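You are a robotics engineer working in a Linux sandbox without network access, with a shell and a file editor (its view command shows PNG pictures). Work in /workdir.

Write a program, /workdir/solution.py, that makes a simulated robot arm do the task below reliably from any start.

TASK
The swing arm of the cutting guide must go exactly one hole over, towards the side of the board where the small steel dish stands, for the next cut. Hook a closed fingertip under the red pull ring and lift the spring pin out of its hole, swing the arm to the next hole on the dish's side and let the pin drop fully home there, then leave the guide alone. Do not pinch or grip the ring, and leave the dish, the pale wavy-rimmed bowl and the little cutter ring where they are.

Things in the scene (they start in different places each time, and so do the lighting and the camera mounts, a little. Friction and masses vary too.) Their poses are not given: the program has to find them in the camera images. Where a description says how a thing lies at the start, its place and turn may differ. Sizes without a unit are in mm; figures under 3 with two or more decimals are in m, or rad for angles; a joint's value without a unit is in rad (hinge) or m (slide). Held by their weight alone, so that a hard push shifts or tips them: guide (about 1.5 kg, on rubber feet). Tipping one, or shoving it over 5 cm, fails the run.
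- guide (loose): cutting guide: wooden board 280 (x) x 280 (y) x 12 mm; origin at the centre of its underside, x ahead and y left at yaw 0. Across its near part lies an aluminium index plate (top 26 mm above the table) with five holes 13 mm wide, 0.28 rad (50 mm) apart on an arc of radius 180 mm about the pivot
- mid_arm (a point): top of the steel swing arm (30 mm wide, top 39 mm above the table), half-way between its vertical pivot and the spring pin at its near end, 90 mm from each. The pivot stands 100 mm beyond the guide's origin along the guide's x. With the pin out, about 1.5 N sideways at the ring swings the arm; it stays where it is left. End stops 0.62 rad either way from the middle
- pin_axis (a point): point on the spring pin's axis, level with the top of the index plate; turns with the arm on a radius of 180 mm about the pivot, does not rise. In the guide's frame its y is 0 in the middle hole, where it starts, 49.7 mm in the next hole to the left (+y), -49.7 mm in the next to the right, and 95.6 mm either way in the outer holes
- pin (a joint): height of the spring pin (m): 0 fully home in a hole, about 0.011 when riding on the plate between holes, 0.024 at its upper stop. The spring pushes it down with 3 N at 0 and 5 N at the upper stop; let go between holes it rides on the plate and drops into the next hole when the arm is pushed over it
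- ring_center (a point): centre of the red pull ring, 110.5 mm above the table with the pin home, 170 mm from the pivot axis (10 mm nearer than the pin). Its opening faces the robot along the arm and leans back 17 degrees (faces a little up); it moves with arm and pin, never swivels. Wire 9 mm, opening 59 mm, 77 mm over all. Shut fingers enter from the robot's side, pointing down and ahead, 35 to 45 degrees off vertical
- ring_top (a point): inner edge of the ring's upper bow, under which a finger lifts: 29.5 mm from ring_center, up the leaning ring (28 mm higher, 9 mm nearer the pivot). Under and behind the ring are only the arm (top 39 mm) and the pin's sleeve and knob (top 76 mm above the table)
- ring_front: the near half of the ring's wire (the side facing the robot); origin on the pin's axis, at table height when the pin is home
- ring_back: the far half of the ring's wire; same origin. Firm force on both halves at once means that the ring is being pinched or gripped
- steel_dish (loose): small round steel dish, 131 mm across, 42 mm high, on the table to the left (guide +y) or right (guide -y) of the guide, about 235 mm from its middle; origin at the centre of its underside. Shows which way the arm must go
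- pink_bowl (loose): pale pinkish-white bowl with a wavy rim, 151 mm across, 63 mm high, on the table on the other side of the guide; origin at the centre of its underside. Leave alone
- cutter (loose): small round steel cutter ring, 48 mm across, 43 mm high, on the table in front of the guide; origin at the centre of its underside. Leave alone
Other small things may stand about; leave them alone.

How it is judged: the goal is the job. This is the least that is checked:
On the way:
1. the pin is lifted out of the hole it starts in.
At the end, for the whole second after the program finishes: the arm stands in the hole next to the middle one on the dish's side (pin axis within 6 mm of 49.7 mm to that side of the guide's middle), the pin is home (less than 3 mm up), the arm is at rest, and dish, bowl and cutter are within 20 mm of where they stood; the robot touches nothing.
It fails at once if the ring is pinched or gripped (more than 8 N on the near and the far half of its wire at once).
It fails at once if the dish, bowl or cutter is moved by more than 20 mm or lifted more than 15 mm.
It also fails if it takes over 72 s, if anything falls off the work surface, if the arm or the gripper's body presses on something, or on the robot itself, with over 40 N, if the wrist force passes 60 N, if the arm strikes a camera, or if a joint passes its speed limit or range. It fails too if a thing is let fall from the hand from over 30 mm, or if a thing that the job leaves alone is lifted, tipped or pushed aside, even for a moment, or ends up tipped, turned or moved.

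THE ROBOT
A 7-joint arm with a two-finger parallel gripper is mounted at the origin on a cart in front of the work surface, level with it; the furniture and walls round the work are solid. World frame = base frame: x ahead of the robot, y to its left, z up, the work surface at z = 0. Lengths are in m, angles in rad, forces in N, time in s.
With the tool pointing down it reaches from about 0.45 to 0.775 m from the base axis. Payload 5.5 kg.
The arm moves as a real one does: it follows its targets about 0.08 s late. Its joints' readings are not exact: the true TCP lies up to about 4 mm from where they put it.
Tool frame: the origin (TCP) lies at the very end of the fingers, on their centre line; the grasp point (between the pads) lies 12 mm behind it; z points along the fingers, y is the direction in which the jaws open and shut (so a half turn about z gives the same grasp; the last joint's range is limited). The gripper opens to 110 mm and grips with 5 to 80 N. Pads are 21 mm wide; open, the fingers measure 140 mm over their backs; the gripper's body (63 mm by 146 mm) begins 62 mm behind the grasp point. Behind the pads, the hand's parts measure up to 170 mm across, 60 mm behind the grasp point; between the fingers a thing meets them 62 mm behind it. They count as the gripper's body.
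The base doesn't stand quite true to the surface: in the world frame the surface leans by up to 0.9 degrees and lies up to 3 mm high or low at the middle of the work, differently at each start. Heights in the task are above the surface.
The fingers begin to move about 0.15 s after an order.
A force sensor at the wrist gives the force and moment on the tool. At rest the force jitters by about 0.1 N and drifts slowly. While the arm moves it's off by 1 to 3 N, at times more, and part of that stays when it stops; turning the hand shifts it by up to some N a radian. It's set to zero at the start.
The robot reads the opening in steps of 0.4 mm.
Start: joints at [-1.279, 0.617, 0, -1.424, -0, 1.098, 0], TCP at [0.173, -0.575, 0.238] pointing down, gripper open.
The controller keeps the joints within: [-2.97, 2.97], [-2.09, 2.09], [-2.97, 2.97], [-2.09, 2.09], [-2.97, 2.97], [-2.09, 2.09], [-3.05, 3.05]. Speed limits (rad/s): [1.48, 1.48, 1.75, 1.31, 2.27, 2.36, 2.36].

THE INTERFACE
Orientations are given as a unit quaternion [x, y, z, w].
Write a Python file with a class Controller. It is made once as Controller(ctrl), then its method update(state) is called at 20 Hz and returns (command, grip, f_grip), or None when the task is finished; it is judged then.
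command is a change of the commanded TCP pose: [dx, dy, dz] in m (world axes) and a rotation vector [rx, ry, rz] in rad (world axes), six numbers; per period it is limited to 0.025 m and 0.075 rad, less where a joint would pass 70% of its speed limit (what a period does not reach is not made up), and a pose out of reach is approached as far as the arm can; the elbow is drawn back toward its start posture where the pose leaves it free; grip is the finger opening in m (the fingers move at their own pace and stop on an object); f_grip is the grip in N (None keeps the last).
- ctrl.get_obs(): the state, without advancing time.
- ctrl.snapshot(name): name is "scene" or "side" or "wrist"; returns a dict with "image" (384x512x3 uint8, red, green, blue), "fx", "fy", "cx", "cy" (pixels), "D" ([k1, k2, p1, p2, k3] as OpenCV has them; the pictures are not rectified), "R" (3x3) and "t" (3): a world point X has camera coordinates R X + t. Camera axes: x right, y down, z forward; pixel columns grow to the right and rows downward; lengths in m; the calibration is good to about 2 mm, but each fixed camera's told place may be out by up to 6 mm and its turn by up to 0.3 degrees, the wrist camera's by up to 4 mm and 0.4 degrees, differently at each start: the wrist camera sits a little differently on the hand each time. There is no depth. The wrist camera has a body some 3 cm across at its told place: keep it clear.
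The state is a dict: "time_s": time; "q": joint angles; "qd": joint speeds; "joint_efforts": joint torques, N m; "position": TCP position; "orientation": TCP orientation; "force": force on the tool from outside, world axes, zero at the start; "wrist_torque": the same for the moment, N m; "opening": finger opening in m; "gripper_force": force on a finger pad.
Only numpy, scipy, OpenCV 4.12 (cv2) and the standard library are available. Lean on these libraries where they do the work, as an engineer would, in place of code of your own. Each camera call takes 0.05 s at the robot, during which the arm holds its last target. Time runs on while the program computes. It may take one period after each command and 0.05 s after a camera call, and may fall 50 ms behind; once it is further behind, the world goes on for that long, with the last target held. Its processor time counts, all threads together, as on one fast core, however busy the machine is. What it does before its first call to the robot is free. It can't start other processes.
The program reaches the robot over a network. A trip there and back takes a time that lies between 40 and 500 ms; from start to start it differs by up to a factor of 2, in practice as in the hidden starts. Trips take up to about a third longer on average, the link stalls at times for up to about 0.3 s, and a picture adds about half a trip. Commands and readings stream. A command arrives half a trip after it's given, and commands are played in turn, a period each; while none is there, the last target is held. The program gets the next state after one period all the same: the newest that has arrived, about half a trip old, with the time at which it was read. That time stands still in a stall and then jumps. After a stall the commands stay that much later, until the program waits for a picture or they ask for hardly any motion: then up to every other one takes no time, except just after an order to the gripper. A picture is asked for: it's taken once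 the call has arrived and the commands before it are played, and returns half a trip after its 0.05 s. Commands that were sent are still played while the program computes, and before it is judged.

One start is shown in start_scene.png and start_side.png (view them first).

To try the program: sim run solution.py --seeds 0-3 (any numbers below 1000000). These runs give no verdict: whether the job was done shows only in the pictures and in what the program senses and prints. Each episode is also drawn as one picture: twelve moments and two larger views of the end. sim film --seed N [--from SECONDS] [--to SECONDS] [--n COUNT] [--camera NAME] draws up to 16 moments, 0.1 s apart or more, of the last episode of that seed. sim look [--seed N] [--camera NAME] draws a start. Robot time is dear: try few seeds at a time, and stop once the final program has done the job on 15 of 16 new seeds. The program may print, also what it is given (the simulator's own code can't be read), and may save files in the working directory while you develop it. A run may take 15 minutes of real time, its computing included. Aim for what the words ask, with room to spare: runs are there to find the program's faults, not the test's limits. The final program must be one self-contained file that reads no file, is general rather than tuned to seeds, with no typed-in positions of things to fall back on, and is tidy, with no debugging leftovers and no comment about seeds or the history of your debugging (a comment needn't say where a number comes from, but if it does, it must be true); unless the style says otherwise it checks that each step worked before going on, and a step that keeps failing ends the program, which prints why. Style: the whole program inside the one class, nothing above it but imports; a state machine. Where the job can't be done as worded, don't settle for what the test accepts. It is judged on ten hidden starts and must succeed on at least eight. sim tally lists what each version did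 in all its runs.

View /workdir/start_scene.png

View /workdir/start_side.png

```bash
cd /workdir; ls -la; sim --help; sim run --help; sim look --help; sim film --help; nproc; python3 -V
```

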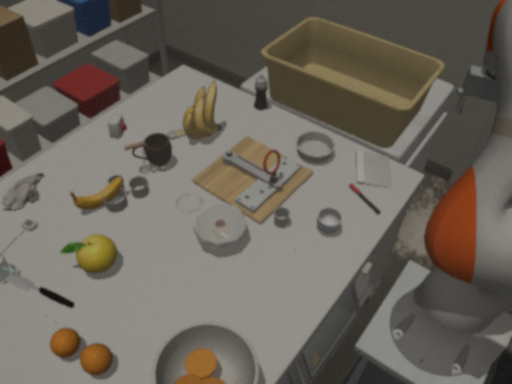

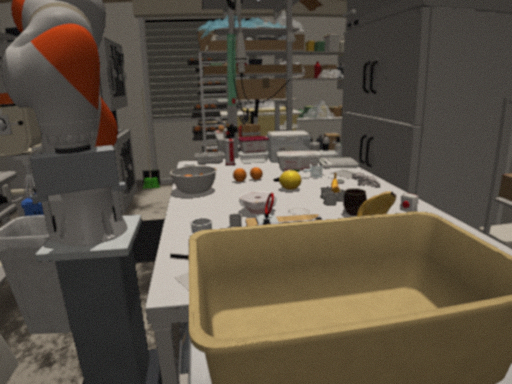

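```text
total 604
drwxr-xr-x  3 agent agent   4096 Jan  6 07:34 .
drwxr-xr-x 23 root  root    4096 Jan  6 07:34 ..
drwxr-xr-x  2 agent agent   4096 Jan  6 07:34 pics
-rw-r--r--  1 agent agent 264217 Jan  1  1970 start_scene.png
-rw-r--r--  1 agent agent 337658 Jan  1  1970 start_side.png
usage: sim [-h] {run,look,film,tally} ...

positional arguments:
  {run,look,film,tally}

options:
  -h, --help            show this help message and exit
usage: sim run [-h] [--seeds SEEDS] [--film] program

positional arguments:
  program

options:
  -h, --help     show this help message and exit
  --seeds SEEDS
  --film
usage: sim look [-h] [--seed SEED] [--camera CAMERA]

options:
  -h, --help       show this help message and exit
  --seed SEED
  --camera CAMERA
usage: sim film [-h] [--seed SEED] [--from START] [--to STOP] [--n N]
                [--camera CAMERA]

options:
  -h, --help       show this help message and exit
  --seed SEED
  --from START
  --to STOP
  --n N
  --camera CAMERA
4
Python 3.13.15
```

```bash
cd /workdir; for s in 0 1 2 3 4 5; do sim look --seed $s --camera scene; done; sim look --seed 0 --camera wrist; sim look --seed 0; ls pics; sim tally
```

```text
picture: /workdir/pics/look_1.png
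picture: /workdir/pics/look_2.png
picture: /workdir/pics/look_3.png
picture: /workdir/pics/look_4.png
picture: /workdir/pics/look_5.png
picture: /workdir/pics/look_6.png
picture: /workdir/pics/look_7.png
picture: /workdir/pics/look_8.png
look_1.png
look_2.png
look_3.png
look_4.png
look_5.png
look_6.png
look_7.png
look_8.png
no runs yet
```

```bash
cd /workdir; python3 -c "
import cv2,numpy as np
ims=[cv2.imread(f'pics/look_{i}.png') for i in range(1,9)]
print([i.shape for i in ims])
cv2.imwrite('m.png',np.vstack([np.hstack(ims[0:3]),np.hstack(ims[3:6])]))"
```

View /workdir/m.png

View /workdir/pics/look_7.png

```text
[(384, 512, 3), (384, 512, 3), (384, 512, 3), (384, 512, 3), (384, 512, 3), (384, 512, 3), (384, 512, 3), (384, 512, 3)]
```

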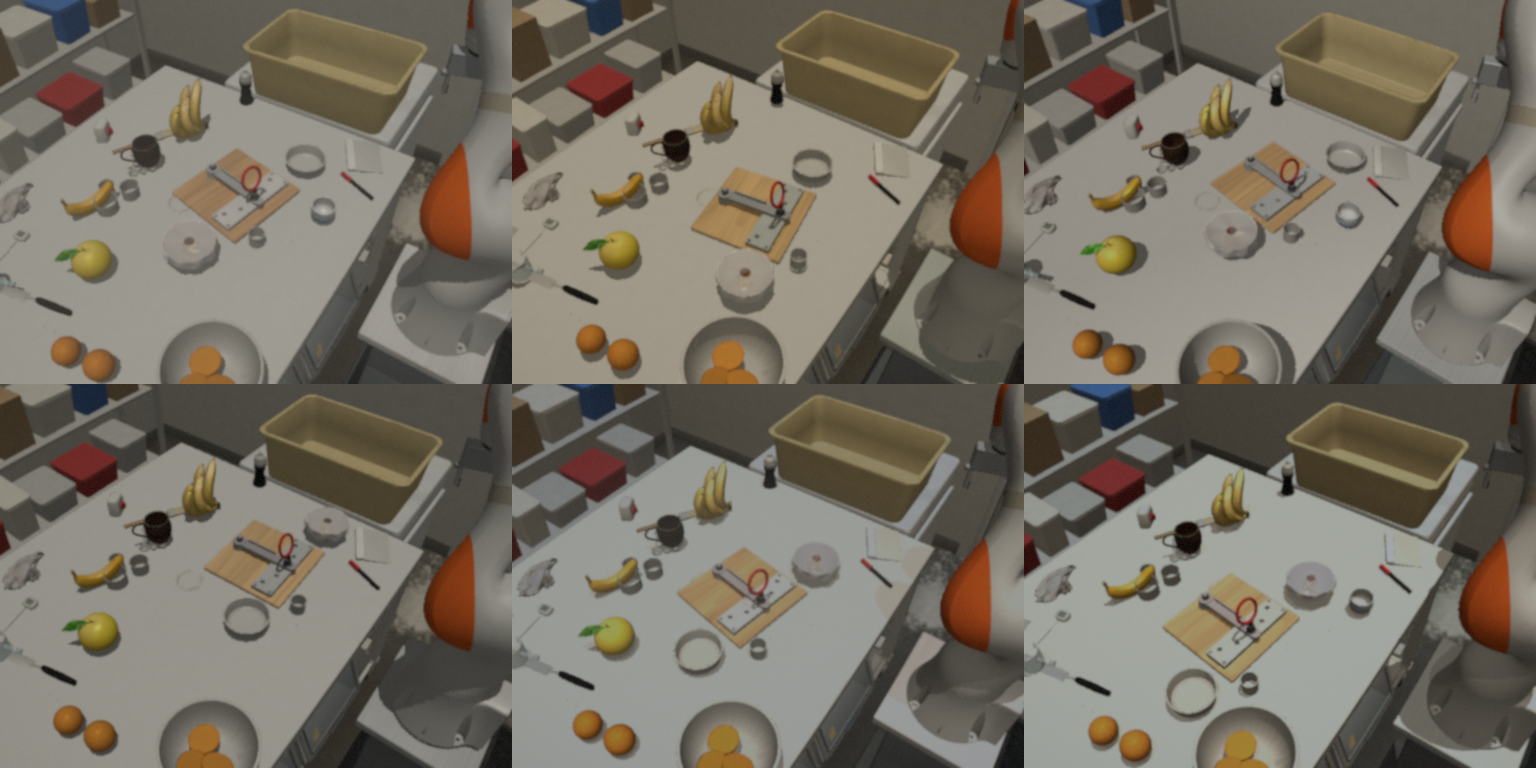

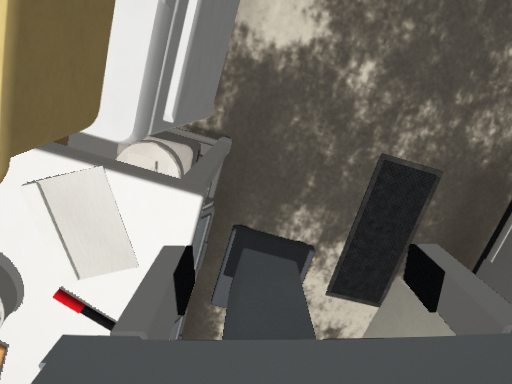

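```bash
cd /workdir; mkdir -p dev data; cat > dev/p0.py <<'E'
import numpy as np, pickle, time
class Controller:
    def __init__(s,c): s.c=c
    def update(s,st):
        np.set_printoptions(precision=4,suppress=True)
        print(st)
        d={'st':st}
        for n in ('scene','side','wrist'):
            d[n]=s.c.snapshot(n); print(n,{k:v for k,v in d[n].items() if k!='image'}, -np.array(d[n]['R']).T@d[n]['t'], s.c.get_obs()['time_s'])
        pickle.dump(d,open('data/p0_%d.pkl'%(time.time()*10%1e7),'wb'))
        return None
E
sim run dev/p0.py --seeds 0-1; ls data pics
```

```text
seed 0: ran (1.96 s)
  peaks (forces smoothed over 0.04 s; joint_speed as a share of its limit): {'wrist_N': 0.04, 'joint_speed': 0.0}
  printed:
    {'time_s': 0.0, 'q': array([-1.279 ,  0.6173,  0.    , -1.4244, -0.    ,  1.0983,  0.    ]), 'qd': array([-0.0013, -0.0011, -0.0016, -0.0006,  0.0009,  0.0031,  0.    ]), 'joint_efforts': array([ -0.152 , -59.8657,  -0.5333,  24.9286,  -0.6378,  -0.0476,
             0.0394]), 'position': array([ 0.1726, -0.5747,  0.2375]), 'orientation': array([ 0.5968,  0.8024, -0.0005,  0.0007]), 'force': array([0., 0., 0.]), 'wrist_torque': array([-0.0018, -0.0011, -0.0026]), 'gripper_force': 0.0, 'opening': 0.11067}
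    scene {'fx': 468.71134041944856, 'fy': 468.71134041944856, 'cx': 255.2839388501708, 'cy': 190.1190687803664, 'D': array([-0.1122,  0.    ,  0.    ,  0.    ,  0.    ]), 'R': array([[-0.8384, -0.5447, -0.0219],
           [-0.3877,  0.624 , -0.6785],
           [ 0.3832, -0.5603, -0.7343]]), 't': array([0.4548, 0.299 , 1.1509])} [0.0562 0.706  1.0579] 0.1583
    side {'fx': 364.7880854046804, 'fy': 364.7880854046804, 'cx': 252.6442758137508, 'cy': 193.58927476023484, 'D': array([-0.1,  0. ,  0. ,  0. ,  0. ]), 'R': array([[ 0.9885, -0.1494, -0.0238],
           [-0.0655, -0.2809, -0.9575],
           [ 0.1364,  0.948 , -0.2875]]), 't': array([-0.564 ,  0.1397,  1.2794])} [ 0.3922 -1.2579  0.4882] 0.4
    wrist {'fx': 301.43561481614853, 'fy': 301.43561481614853, 'cx': 256.14533480613346, 'cy': 194.13593103511133, 'D': array([-0.0479,  0.    ,  0.    ,  0.    ,  0.    ]), 'R': array([[-0.9579, -0.2872, -0.0003],
           [-0.2737,  0.9124,  0.3044],
           [-0.0872,  0.2916, -0.9526]]), 't': array([0.0216, 0.5324, 0.5643])} [ 0.2156 -0.6441  0.3755] 0.6083
seed 1: ran (1.86 s)
  peaks (forces smoothed over 0.04 s; joint_speed as a share of its limit): {'wrist_N': 0.06, 'joint_speed': 0.0}
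  printed:
    {'time_s': 0.0, 'q': array([-1.279 ,  0.6173,  0.    , -1.4244,  0.    ,  1.0983, -0.    ]), 'qd': array([-0.0013, -0.0001,  0.0016,  0.0013,  0.0013,  0.0017,  0.0005]), 'joint_efforts': array([  0.7131, -60.0003,  -0.0966,  24.8942,  -0.555 ,  -0.0132,
             0.0388]), 'position': array([ 0.1726, -0.5747,  0.2375]), 'orientation': array([ 0.5968,  0.8024, -0.0005,  0.0006]), 'force': array([0., 0., 0.]), 'wrist_torque': array([ 0.0026, -0.006 ,  0.0018]), 'gripper_force': 0.0, 'opening': 0.11067}
    scene {'fx': 468.71134041944856, 'fy': 468.71134041944856, 'cx': 255.2839388501708, 'cy': 190.1190687803664, 'D': array([-0.1122,  0.    ,  0.    ,  0.    ,  0.    ]), 'R': array([[-0.8101, -0.5863,  0.0065],
           [-0.4338,  0.5919, -0.6793],
           [ 0.3945, -0.5531, -0.7338]]), 't': array([0.4926, 0.3207, 1.1482])} [0.0852 0.734  1.0572] 0.125
    side {'fx': 364.7880854046804, 'fy': 364.7880854046804, 'cx': 252.6442758137508, 'cy': 193.58927476023484, 'D': array([-0.1,  0. ,  0. ,  0. ,  0. ]), 'R': array([[ 0.9906, -0.135 , -0.0231],
           [-0.0661, -0.3241, -0.9437],
           [ 0.1199,  0.9364, -0.3299]]), 't': array([-0.5687,  0.1156,  1.2913])} [ 0.4161 -1.2484  0.522 ] 0.3333
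    wrist {'fx': 301.43561481614853, 'fy': 301.43561481614853, 'cx': 256.14533480613346, 'cy': 194.13593103511133, 'D': array([-0.0479,  0.    ,  0.    ,  0.    ,  0.    ]), 'R': array([[-0.9579, -0.2872, -0.0003],
           [-0.2737,  0.9124,  0.3044],
           [-0.0872,  0.2916, -0.9526]]), 't': array([0.0216, 0.5324, 0.5643])} [ 0.2156 -0.6441  0.3755] 0.525
2 run
data:
p0_2209346.pkl
p0_2209349.pkl

pics:
look_1.png
look_2.png
look_3.png
look_4.png
look_5.png
look_6.png
look_7.png
look_8.png
```

```bash
cd /workdir; cat > dev/a0.py <<'E'
import pickle,glob,cv2,numpy as np
out=[]
for f in sorted(glob.glob('data/p0*')):
    d=pickle.load(open(f,'rb')); s=d['scene']
    K=np.array([[s['fx'],0,s['cx']],[0,s['fy'],s['cy']],[0,0,1]])
    xs=np.arange(0.3,1.0,0.001); ys=np.arange(-0.5,0.5,0.001)
    X,Y=np.meshgrid(xs[::-1],ys[::-1],indexing='ij')
    P=np.stack([X,Y,0*X+.012],-1).reshape(-1,3)
    uv=cv2.projectPoints(P,cv2.Rodrigues(s['R'])[0],s['t'],K,s['D'])[0].reshape(*X.shape,2).astype('f4')
    im=cv2.remap(s['image'][...,::-1].copy(),uv[...,0],uv[...,1],cv2.INTER_CUBIC)
    for x in range(0,700,100): cv2.line(im,(0,x),(999,x),(255,0,0)); cv2.putText(im,'%.1f'%(1-x/1000),(0,x),0,.5,(0,0,255))
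    for x in range(0,1000,100): cv2.line(im,(x,0),(x,999),(255,0,0));cv2.putText(im,'%.1f'%(.5-x/1000),(x,20),0,.5,(0,0,255))
    out.append(im)
cv2.imwrite('m.png',np.vstack(out))
E
python3 dev/a0.py
```

View /workdir/m.png

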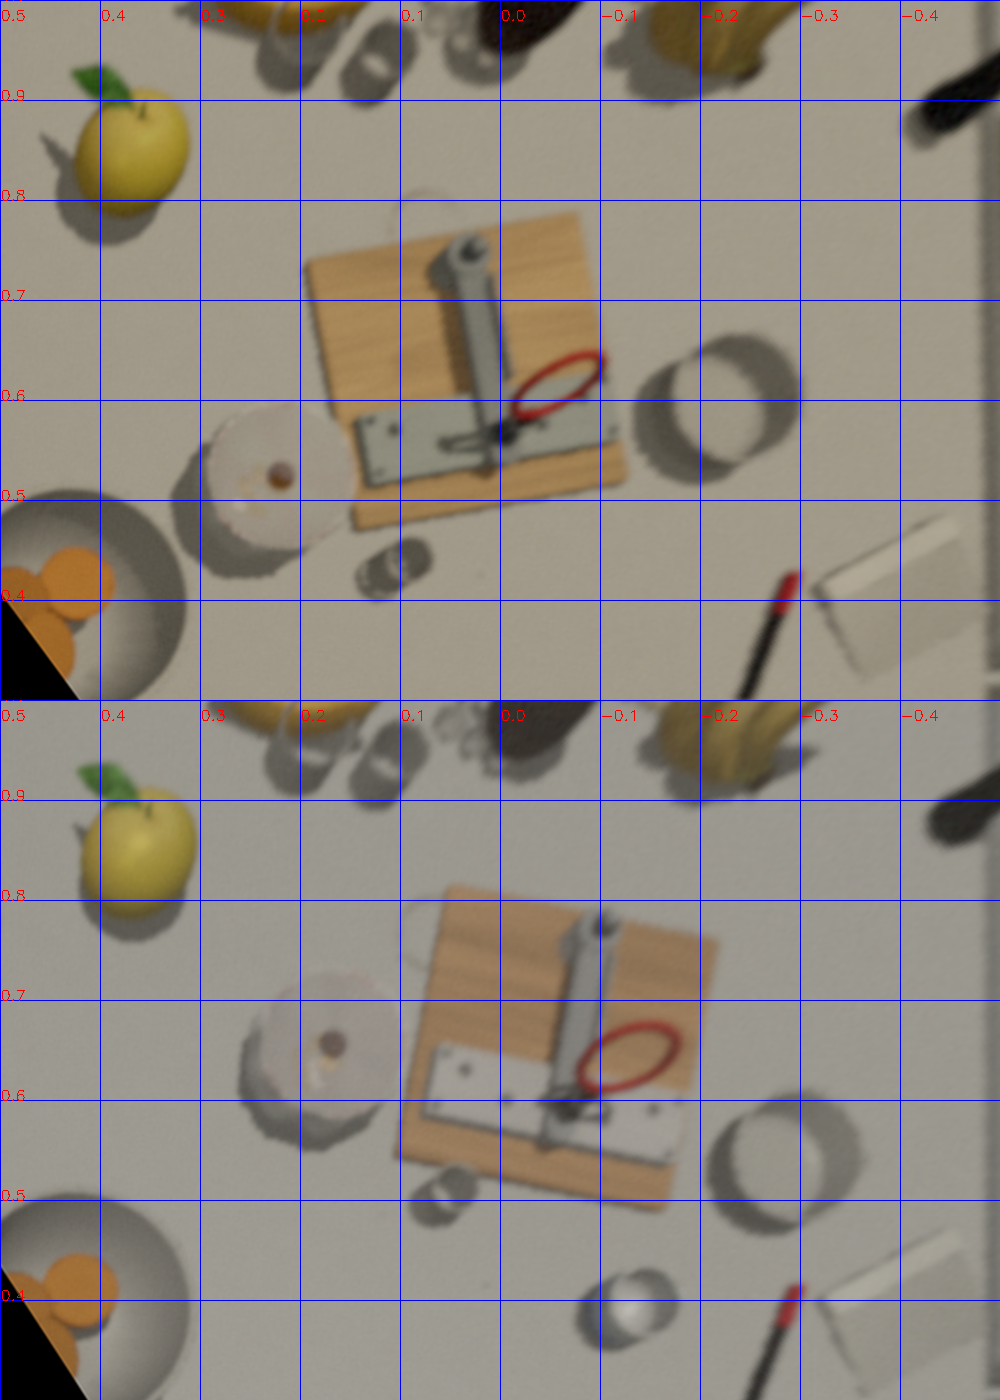

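```bash
cd /workdir; cat > dev/p1.py <<'E'
import numpy as np, pickle, time, cv2
from scipy.spatial.transform import Rotation as Rot, Slerp
def proj(s,P):
    K=np.array([[s['fx'],0,s['cx']],[0,s['fy'],s['cy']],[0,0,1]])
    c=P@s['R'].T+s['t']; x=c[...,:2]/c[...,2:]
    x=x*(1+s['D'][0]*(x*x).sum(-1,keepdims=True))
    return x*[s['fx'],s['fy']]+[s['cx'],s['cy']]
def coarse(s):
    st=.005
    X,Y=np.meshgrid(np.arange(.3,1.0,st),np.arange(-.45,.45,st),indexing='ij')
    uv=proj(s,np.stack([X,Y,0*X+.012],-1)).astype('f4')
    im=cv2.remap(s['image'],uv[...,0],uv[...,1],cv2.INTER_LINEAR).astype('f4')
    im/=np.median(im.reshape(-1,3),0)
    hsv=cv2.cvtColor(im,cv2.COLOR_RGB2HSV)
    m=((hsv[...,0]>12)&(hsv[...,0]<42)&(hsv[...,1]>.2)&(hsv[...,1]<.6)).astype('f4')
    g=np.arange(-48,49)*st; A,B=np.meshgrid(g,g,indexing='ij'); best=(-1,)
    for yaw in np.arange(-.78,.79,.03):
        a=A*np.cos(yaw)+B*np.sin(yaw); b=-A*np.sin(yaw)+B*np.cos(yaw); d=np.maximum(abs(a),abs(b))
        T=(d<.14).astype('f4')-((d>=.14)&(d<.17))
        r=cv2.filter2D(m,-1,T.astype('f4'),borderType=cv2.BORDER_CONSTANT); i=np.unravel_index(r.argmax(),r.shape)
        if r[i]>best[0]: best=(r[i],X[i],Y[i],yaw)
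    return best
def tool(yaw,tilt): return Rot.from_euler('z',yaw)*Rot.from_euler('y',np.pi-tilt)
class Controller:
    def __init__(s,c): s.c=c; s.g=s.run(); s.d={'log':[],'pics':[]}; s.grip=.11
    def update(s,st):
        s.st=st; s.d['log'].append(st)
        try: return next(s.g),s.grip,None
        except StopIteration:
            pickle.dump(s.d,open('data/p1_%d.pkl'%(time.time()*100%1e8),'wb')); return None
    def snap(s,n,tag):
        p=s.c.snapshot(n); p['st']=s.c.get_obs(); p['tag']=tag; p['name']=n; s.d['pics'].append(p); return p
    def move(s,p,R,T,settle=8):
        n=int(T*20); p0=s.p.copy(); sl=Slerp([0,1],Rot.concatenate([s.R,R]))
        c=lambda p:np.array([np.hypot(p[0],p[1]),np.arctan2(p[1],p[0]),p[2]])
        for k in range(1,n+1):
            u=k/n; u=u*u*(3-2*u); w=c(p0)*(1-u)+c(p)*u
            q=np.array([w[0]*np.cos(w[1]),w[0]*np.sin(w[1]),w[2]]); r=sl(u)
            cmd=np.r_[q-s.p,(r*s.R.inv()).as_rotvec()]; s.p,s.R=q,r; yield cmd
        for k in range(settle): yield np.zeros(6)
    def rep(s,tag):
        s.snap('wrist',tag); st=s.c.get_obs()
        print(tag,st['time_s'],(st['position']-s.p)*1e3,(Rot.from_quat(st['orientation'])*s.R.inv()).as_rotvec(),st['q'],st['force'],st['opening'])
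    def run(s):
        np.set_printoptions(precision=3,suppress=True)
        s.p=s.st['position'].copy(); s.R=Rot.from_quat(s.st['orientation'])
        b=coarse(s.snap('scene','start')); print(b); _,x,y,yaw=b; s.d['coarse']=b
        G=lambda a,b,z:np.array([x+a*np.cos(yaw)-b*np.sin(yaw),y+a*np.sin(yaw)+b*np.cos(yaw),z])
        s.grip=0.
        yield from s.move(s.p+[0,0,.1],s.R,.8,0)
        yield from s.move(G(-.04,0,.30),tool(yaw,.3),3.)
        s.rep('over')
        yield from s.move(G(-.06,0,.2),tool(yaw,.45),1.5)
        s.rep('mid')
        t=np.radians(38); ax=lambda d:G(-.07+d*np.sin(t),0,.1105-d*np.cos(t))
        yield from s.move(ax(-.08),tool(yaw,t),1.5)
        s.rep('far')
        yield from s.move(ax(-.04),tool(yaw,t),1.)
        s.rep('pre'); s.snap('scene','pre'); s.snap('side','pre')
E
sim run dev/p1.py --seeds 0-3; ls data pics
```

```text
seed 0: ran (12.43 s, 0.09 s of it while the program computed)
  peaks (forces smoothed over 0.04 s; joint_speed as a share of its limit): {'wrist_N': 2.18, 'joint_speed': 0.35}
  printed:
    (np.float32(1898.0), np.float64(0.6500000000000004), np.float64(-0.05499999999999966), np.float64(-0.20999999999999952))
    over 4.7333 [-0.002  0.032  0.001] [-0.  0.  0.] [-0.2    0.421  0.193 -1.604 -0.176  0.834  0.274] [-1.329 -0.707 -0.63 ] 0.000357
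    mid 6.8833 [0.004 0.011 0.002] [ 0. -0.  0.] [-0.045  0.46   0.012 -1.89  -0.233  0.356  0.375] [-1.382 -0.495 -0.49 ] 0.000357
    far 9.025 [39.231  0.224  5.038] [ 0.     0.027 -0.004] [ 0.329  0.479 -0.37  -2.093 -0.286 -0.024  0.552] [-1.23  -0.571 -0.846] 0.000357
    pre 10.65 [39.229  0.229  5.034] [ 0.     0.027 -0.004] [ 0.282  0.586 -0.338 -2.032 -0.284 -0.072  0.559] [-1.159 -0.607 -0.765] 0.000357
seed 1: ran (12.07 s, 0.1 s of it while the program computed)
  peaks (forces smoothed over 0.04 s; joint_speed as a share of its limit): {'wrist_N': 2.03, 'joint_speed': 0.34}
  printed:
    (np.float32(1950.0), np.float64(0.6300000000000003), np.float64(0.03500000000000042), np.float64(0.18000000000000083))
    over 4.6083 [-0.001  0.007  0.01 ] [ 0. -0. -0.] [-0.207  0.382  0.298 -1.671 -0.101  0.808 -0.067] [0.028 1.29  0.057] 0.000357
    mid 6.7 [-0.001 -0.005  0.004] [-0. -0.  0.] [-0.166  0.429  0.207 -1.952 -0.03   0.324 -0.15 ] [-0.288  1.451  0.408] 0.000357
    far 8.7917 [56.821 -1.906  8.507] [0.    0.039 0.006] [-0.358  0.464  0.363 -2.093  0.002  0.004 -0.265] [-0.477  1.404  0.502] 0.000357
    pre 10.3833 [56.829 -1.9    8.51 ] [0.    0.039 0.006] [-0.286  0.566  0.301 -2.033 -0.004 -0.043 -0.259] [-0.394  1.235  0.368] 0.000357
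seed 2: ran (12.63 s, 0.09 s of it while the program computed)
  peaks (forces smoothed over 0.04 s; joint_speed as a share of its limit): {'wrist_N': 2.17, 'joint_speed': 0.32}
  printed:
    (np.float32(1941.0), np.float64(0.6500000000000004), np.float64(-0.0949999999999997), np.float64(-0.1799999999999995))
    over 4.7333 [-0.005  0.002  0.005] [ 0. -0. -0.] [-0.291  0.429  0.206 -1.594 -0.141  0.831  0.143] [0.337 0.303 0.344] 0.000357
    mid 6.975 [-0.006 -0.     0.007] [ 0. -0. -0.] [-0.181  0.465  0.062 -1.882 -0.143  0.348  0.171] [-0.287  0.191  0.175] 0.000357
    far 9.1417 [38.451 -4.634  4.922] [ 0.003  0.026 -0.001] [-0.016  0.456 -0.119 -2.093 -0.155 -0.041  0.232] [-0.144  0.183  0.072] 0.000357
    pre 10.8083 [38.445 -4.642  4.916] [ 0.003  0.026 -0.001] [-0.027  0.564 -0.114 -2.03  -0.15  -0.086  0.232] [-0.228  0.383  0.173] 0.000357
seed 3: ran (12.87 s, 0.08 s of it while the program computed)
  peaks (forces smoothed over 0.04 s; joint_speed as a share of its limit): {'wrist_N': 2.05, 'joint_speed': 0.36}
  printed:
    (np.float32(1960.0), np.float64(0.6400000000000003), np.float64(-0.13999999999999974), np.float64(0.030000000000000693))
    over 4.7583 [0.    0.011 0.013] [-0. -0.  0.] [-0.47   0.439  0.267 -1.585 -0.044  0.841 -0.249] [-0.704 -0.118 -0.321] 0.000357
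    mid 6.9833 [0.011 0.053 0.004] [ 0. -0.  0.] [-0.504  0.486  0.246 -1.865  0.086  0.378 -0.413] [-0.398  0.172 -0.036] 0.000357
    far 9.2 [ 24.801 -10.197   3.114] [0.006 0.017 0.005] [-0.911  0.538  0.606 -2.094  0.131  0.008 -0.627] [-0.5    0.151 -0.432] 0.000357
    pre 10.9083 [ 24.801 -10.199   3.117] [0.006 0.017 0.005] [-0.812  0.632  0.526 -2.036  0.071 -0.043 -0.569] [-0.601 -0.018 -0.34 ] 0.000357
seed 0 drawn, picture: /workdir/pics/film_6_0.png
seed 1 drawn, picture: /workdir/pics/film_6_1.png
seed 2 drawn, picture: /workdir/pics/film_6_2.png
seed 3 drawn, picture: /workdir/pics/film_6_3.png
4 run
data:
p0_2209346.pkl
p0_2209349.pkl
p1_22102609.pkl
p1_22102617.pkl
p1_22102625.pkl
p1_22102647.pkl

pics:
film_6_0.png
film_6_1.png
film_6_2.png
film_6_3.png
look_1.png
look_2.png
look_3.png
look_4.png
look_5.png
look_6.png
look_7.png
look_8.png
```

```bash
cd /workdir; cat > dev/a1.py <<'E'
import pickle,glob,cv2,numpy as np
from scipy.spatial.transform import Rotation as Rot
from scipy.optimize import least_squares
np.set_printoptions(precision=4,suppress=True)
D=[pickle.load(open(f,'rb')) for f in sorted(glob.glob('data/p1*'))]
def fk(q,L):
    R=Rot.identity(); p=np.array([0,0,L[0]])
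    R=Rot.from_euler('ZYZ',q[:3]); p=p+R.apply([0,0,L[1]])
    R=R*Rot.from_euler('YZ',[-q[3],q[4]]); p=p+R.apply([0,0,L[2]])
    R=R*Rot.from_euler('YZ',q[5:]); return p+R.apply([0,0,L[3]]),R
S=[s for d in D for s in d['log'][::5]]
r=least_squares(lambda L:np.concatenate([fk(s['q'],L)[0]-s['position'] for s in S]),[.36,.42,.4,.28]); print(r.x,abs(r.fun).max())
print((fk(S[20]['q'],r.x)[1].inv()*Rot.from_quat(S[20]['orientation'])).as_rotvec())
rows=[]
for d in D:
    print(d['coarse'])
    rows.append(np.hstack([p['image'][...,::-1] for p in d['pics'] if p['name']=='wrist']))
    for p in d['pics']:
        if p['name']=='wrist':
            R=Rot.from_quat(p['st']['orientation']); print(R.inv().apply(-p['R'].T@p['t']-p['st']['position']),(R.inv()*Rot.from_matrix(p['R'].T)).as_rotvec())
cv2.imwrite('m.png',np.vstack(rows))
E
python3 dev/a1.py
```

View /workdir/m.png

View /workdir/pics/film_6_1.png

```text
[0.36   0.42   0.4    0.2835] 1.6758816556716738e-12
[-0.  0. -0.]
(np.float32(1898.0), np.float64(0.6500000000000004), np.float64(-0.05499999999999966), np.float64(-0.20999999999999952))
[-0.0791  0.0212 -0.1378] [-0.2442  0.2437 -1.5566]
[-0.0791  0.0212 -0.1378] [-0.2442  0.2437 -1.5566]
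[-0.0791  0.0212 -0.1378] [-0.2442  0.2437 -1.5566]
[-0.0791  0.0212 -0.1378] [-0.2442  0.2437 -1.5566]
(np.float32(1960.0), np.float64(0.6400000000000003), np.float64(-0.13999999999999974), np.float64(0.030000000000000693))
[-0.0791  0.0212 -0.1378] [-0.2442  0.2437 -1.5566]
[-0.0791  0.0212 -0.1378] [-0.2442  0.2438 -1.5565]
[-0.0791  0.0212 -0.1378] [-0.2442  0.2437 -1.5566]
[-0.0791  0.0212 -0.1378] [-0.2442  0.2437 -1.5566]
(np.float32(1950.0), np.float64(0.6300000000000003), np.float64(0.03500000000000042), np.float64(0.18000000000000083))
[-0.0791  0.0212 -0.1378] [-0.2442  0.2437 -1.5566]
[-0.0791  0.0212 -0.1378] [-0.2442  0.2437 -1.5566]
[-0.0791  0.0212 -0.1378] [-0.2442  0.2437 -1.5566]
[-0.0791  0.0212 -0.1378] [-0.2442  0.2437 -1.5566]
(np.float32(1941.0), np.float64(0.6500000000000004), np.float64(-0.0949999999999997), np.float64(-0.1799999999999995))
[-0.0791  0.0212 -0.1378] [-0.2442  0.2437 -1.5566]
[-0.0791  0.0212 -0.1378] [-0.2442  0.2437 -1.5566]
[-0.0791  0.0212 -0.1378] [-0.2442  0.2437 -1.5566]
[-0.0791  0.0212 -0.1378] [-0.2442  0.2437 -1.5566]
```

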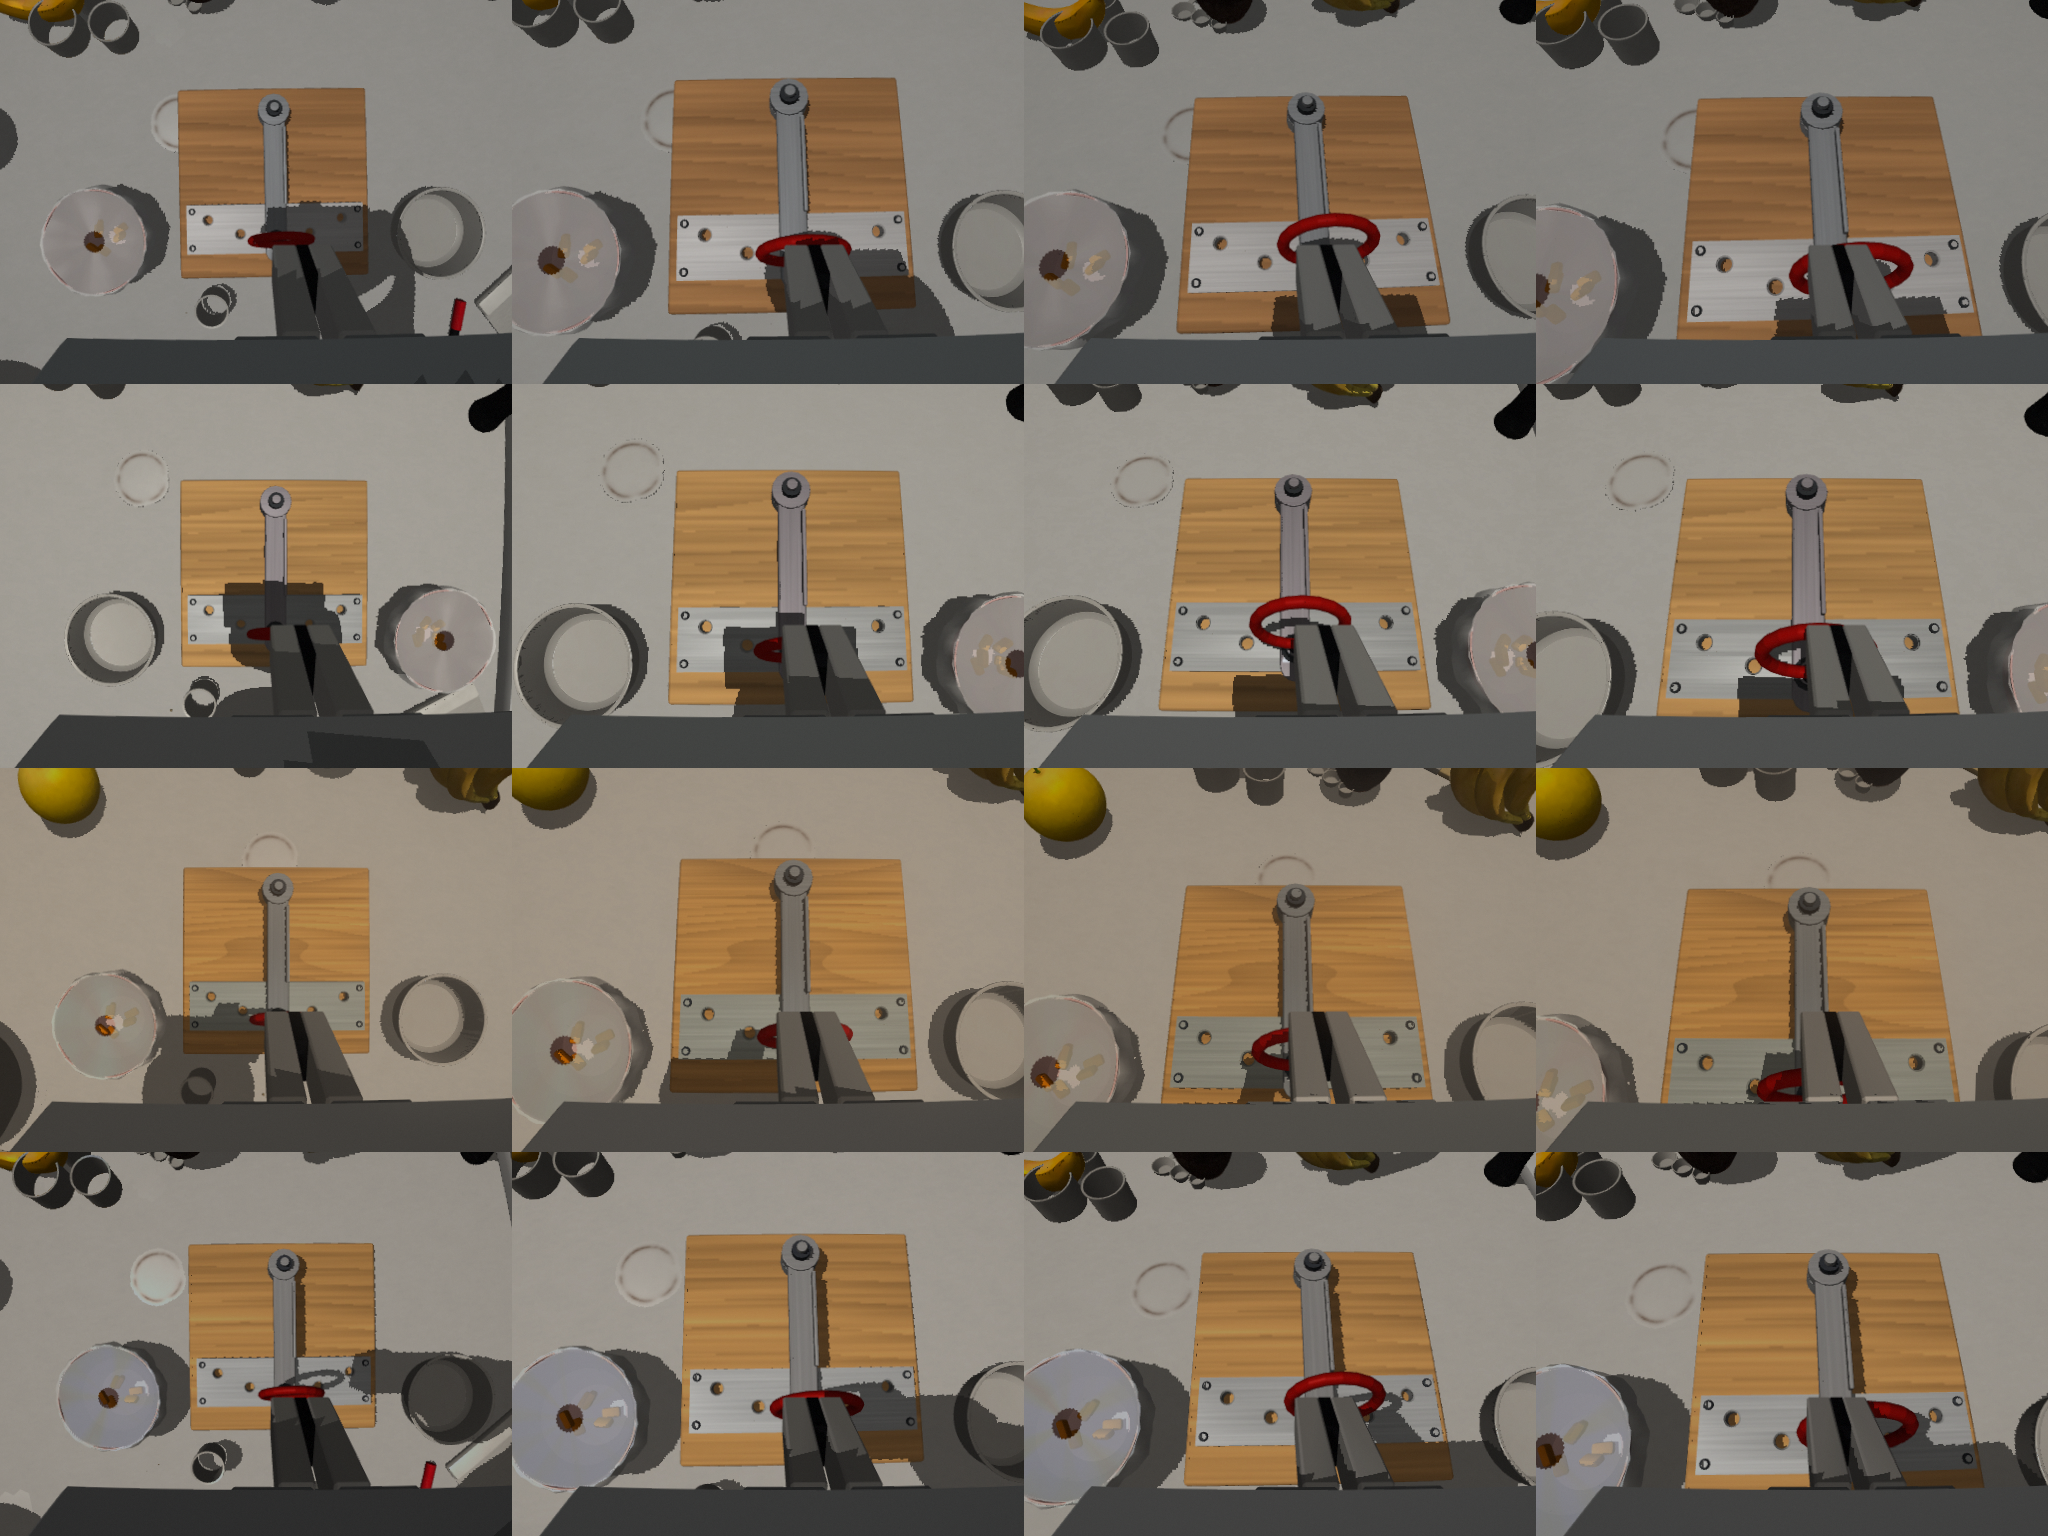

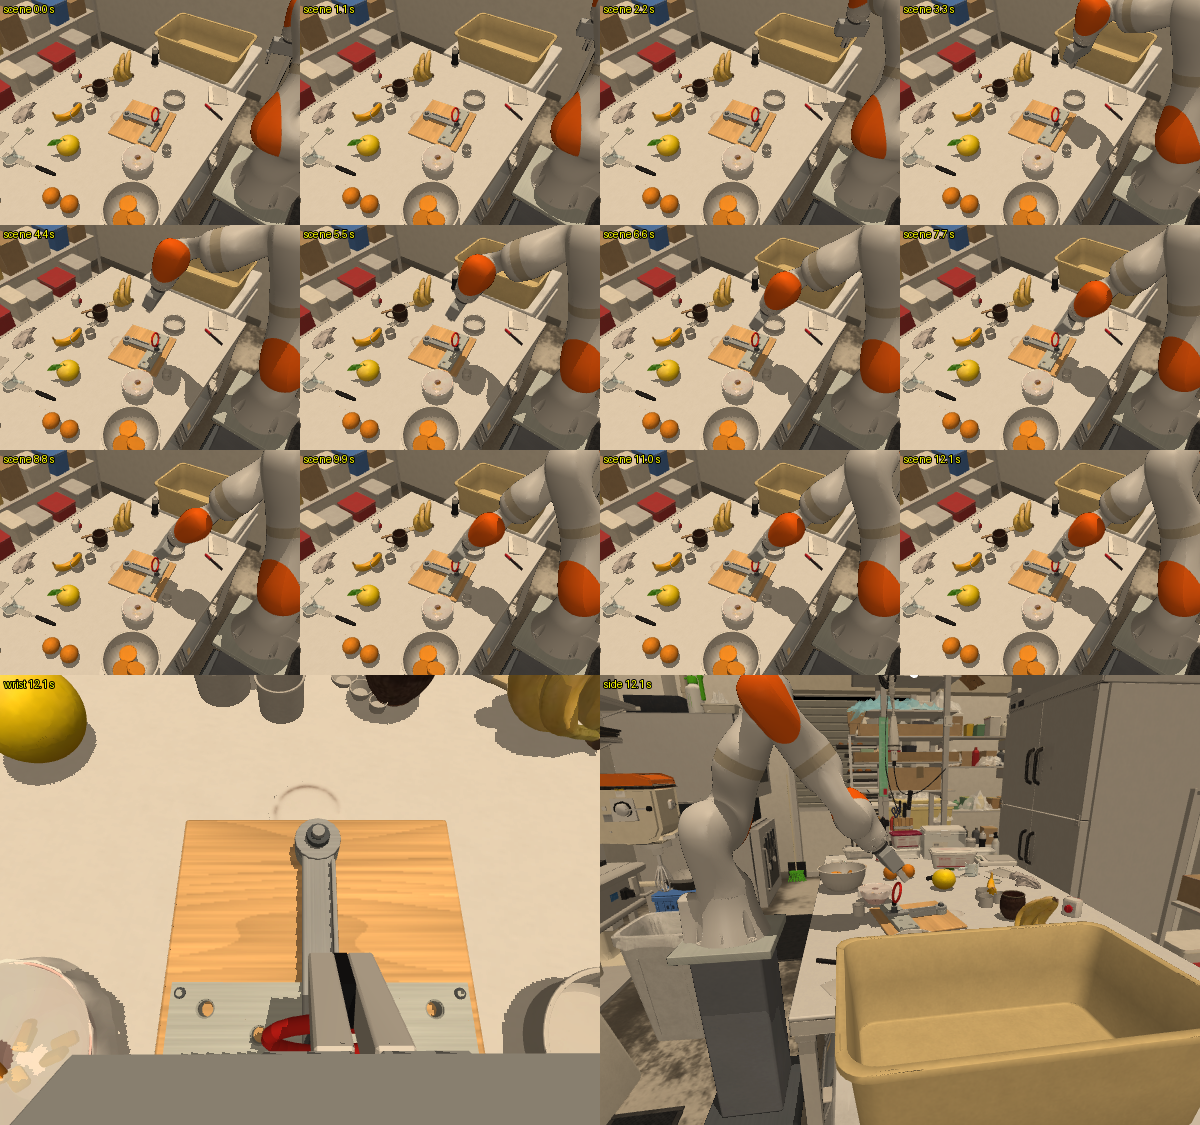

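```bash
cd /workdir; cat > dev/a2.py <<'E'
import pickle,glob,cv2,numpy as np
from scipy.spatial.transform import Rotation as Rot
from p1 import proj
D=[pickle.load(open(f,'rb')) for f in sorted(glob.glob('data/p1*'))]
o=[]
for d in D:
    p=[p for p in d['pics'] if p['tag']=='far'][0]
    im=cv2.resize(p['image'][190:350,220:400,::-1],None,fx=5,fy=5,interpolation=cv2.INTER_NEAREST)
    R=Rot.from_quat(p['st']['orientation'])
    for x in(-.0105,):
      for y in(-.015,0,.015):
        for z in(0,-.01,-.02,-.03,-.04,-.05):
            uv=(proj(p,R.apply([x,y,z])+p['st']['position'])-[220,190]+.5)*5; cv2.circle(im,tuple(uv.astype(int)),2,(0,255,0),-1)
    o.append(im); print(p['image'][255,295:315].sum(1))
cv2.imwrite('m.png',np.vstack([np.hstack(o[:2]),np.hstack(o[2:])]))
E
python3 dev/a2.py
for s in $(seq 6 45); do sim look --seed $s --camera scene; done | tail -1
```

View /workdir/m.png

```text
[260 253 226 151  48  13  11  23  12  18  16  14   9  10  12  11 134 221
 255 261]
[285 269 188  57  10  15  17  14  22  18  23  19  16  22  20  52 197 254
 270 283]
[ 53  48  52  61  51  57  54  51 127 197 232 265 284 290 280 281 281 284
 288 284]
[173 102  28   9   6  10   8  16  12  12  10  10   9  13 194 280 272 250
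 250 247]
picture: /workdir/pics/look_48.png
```

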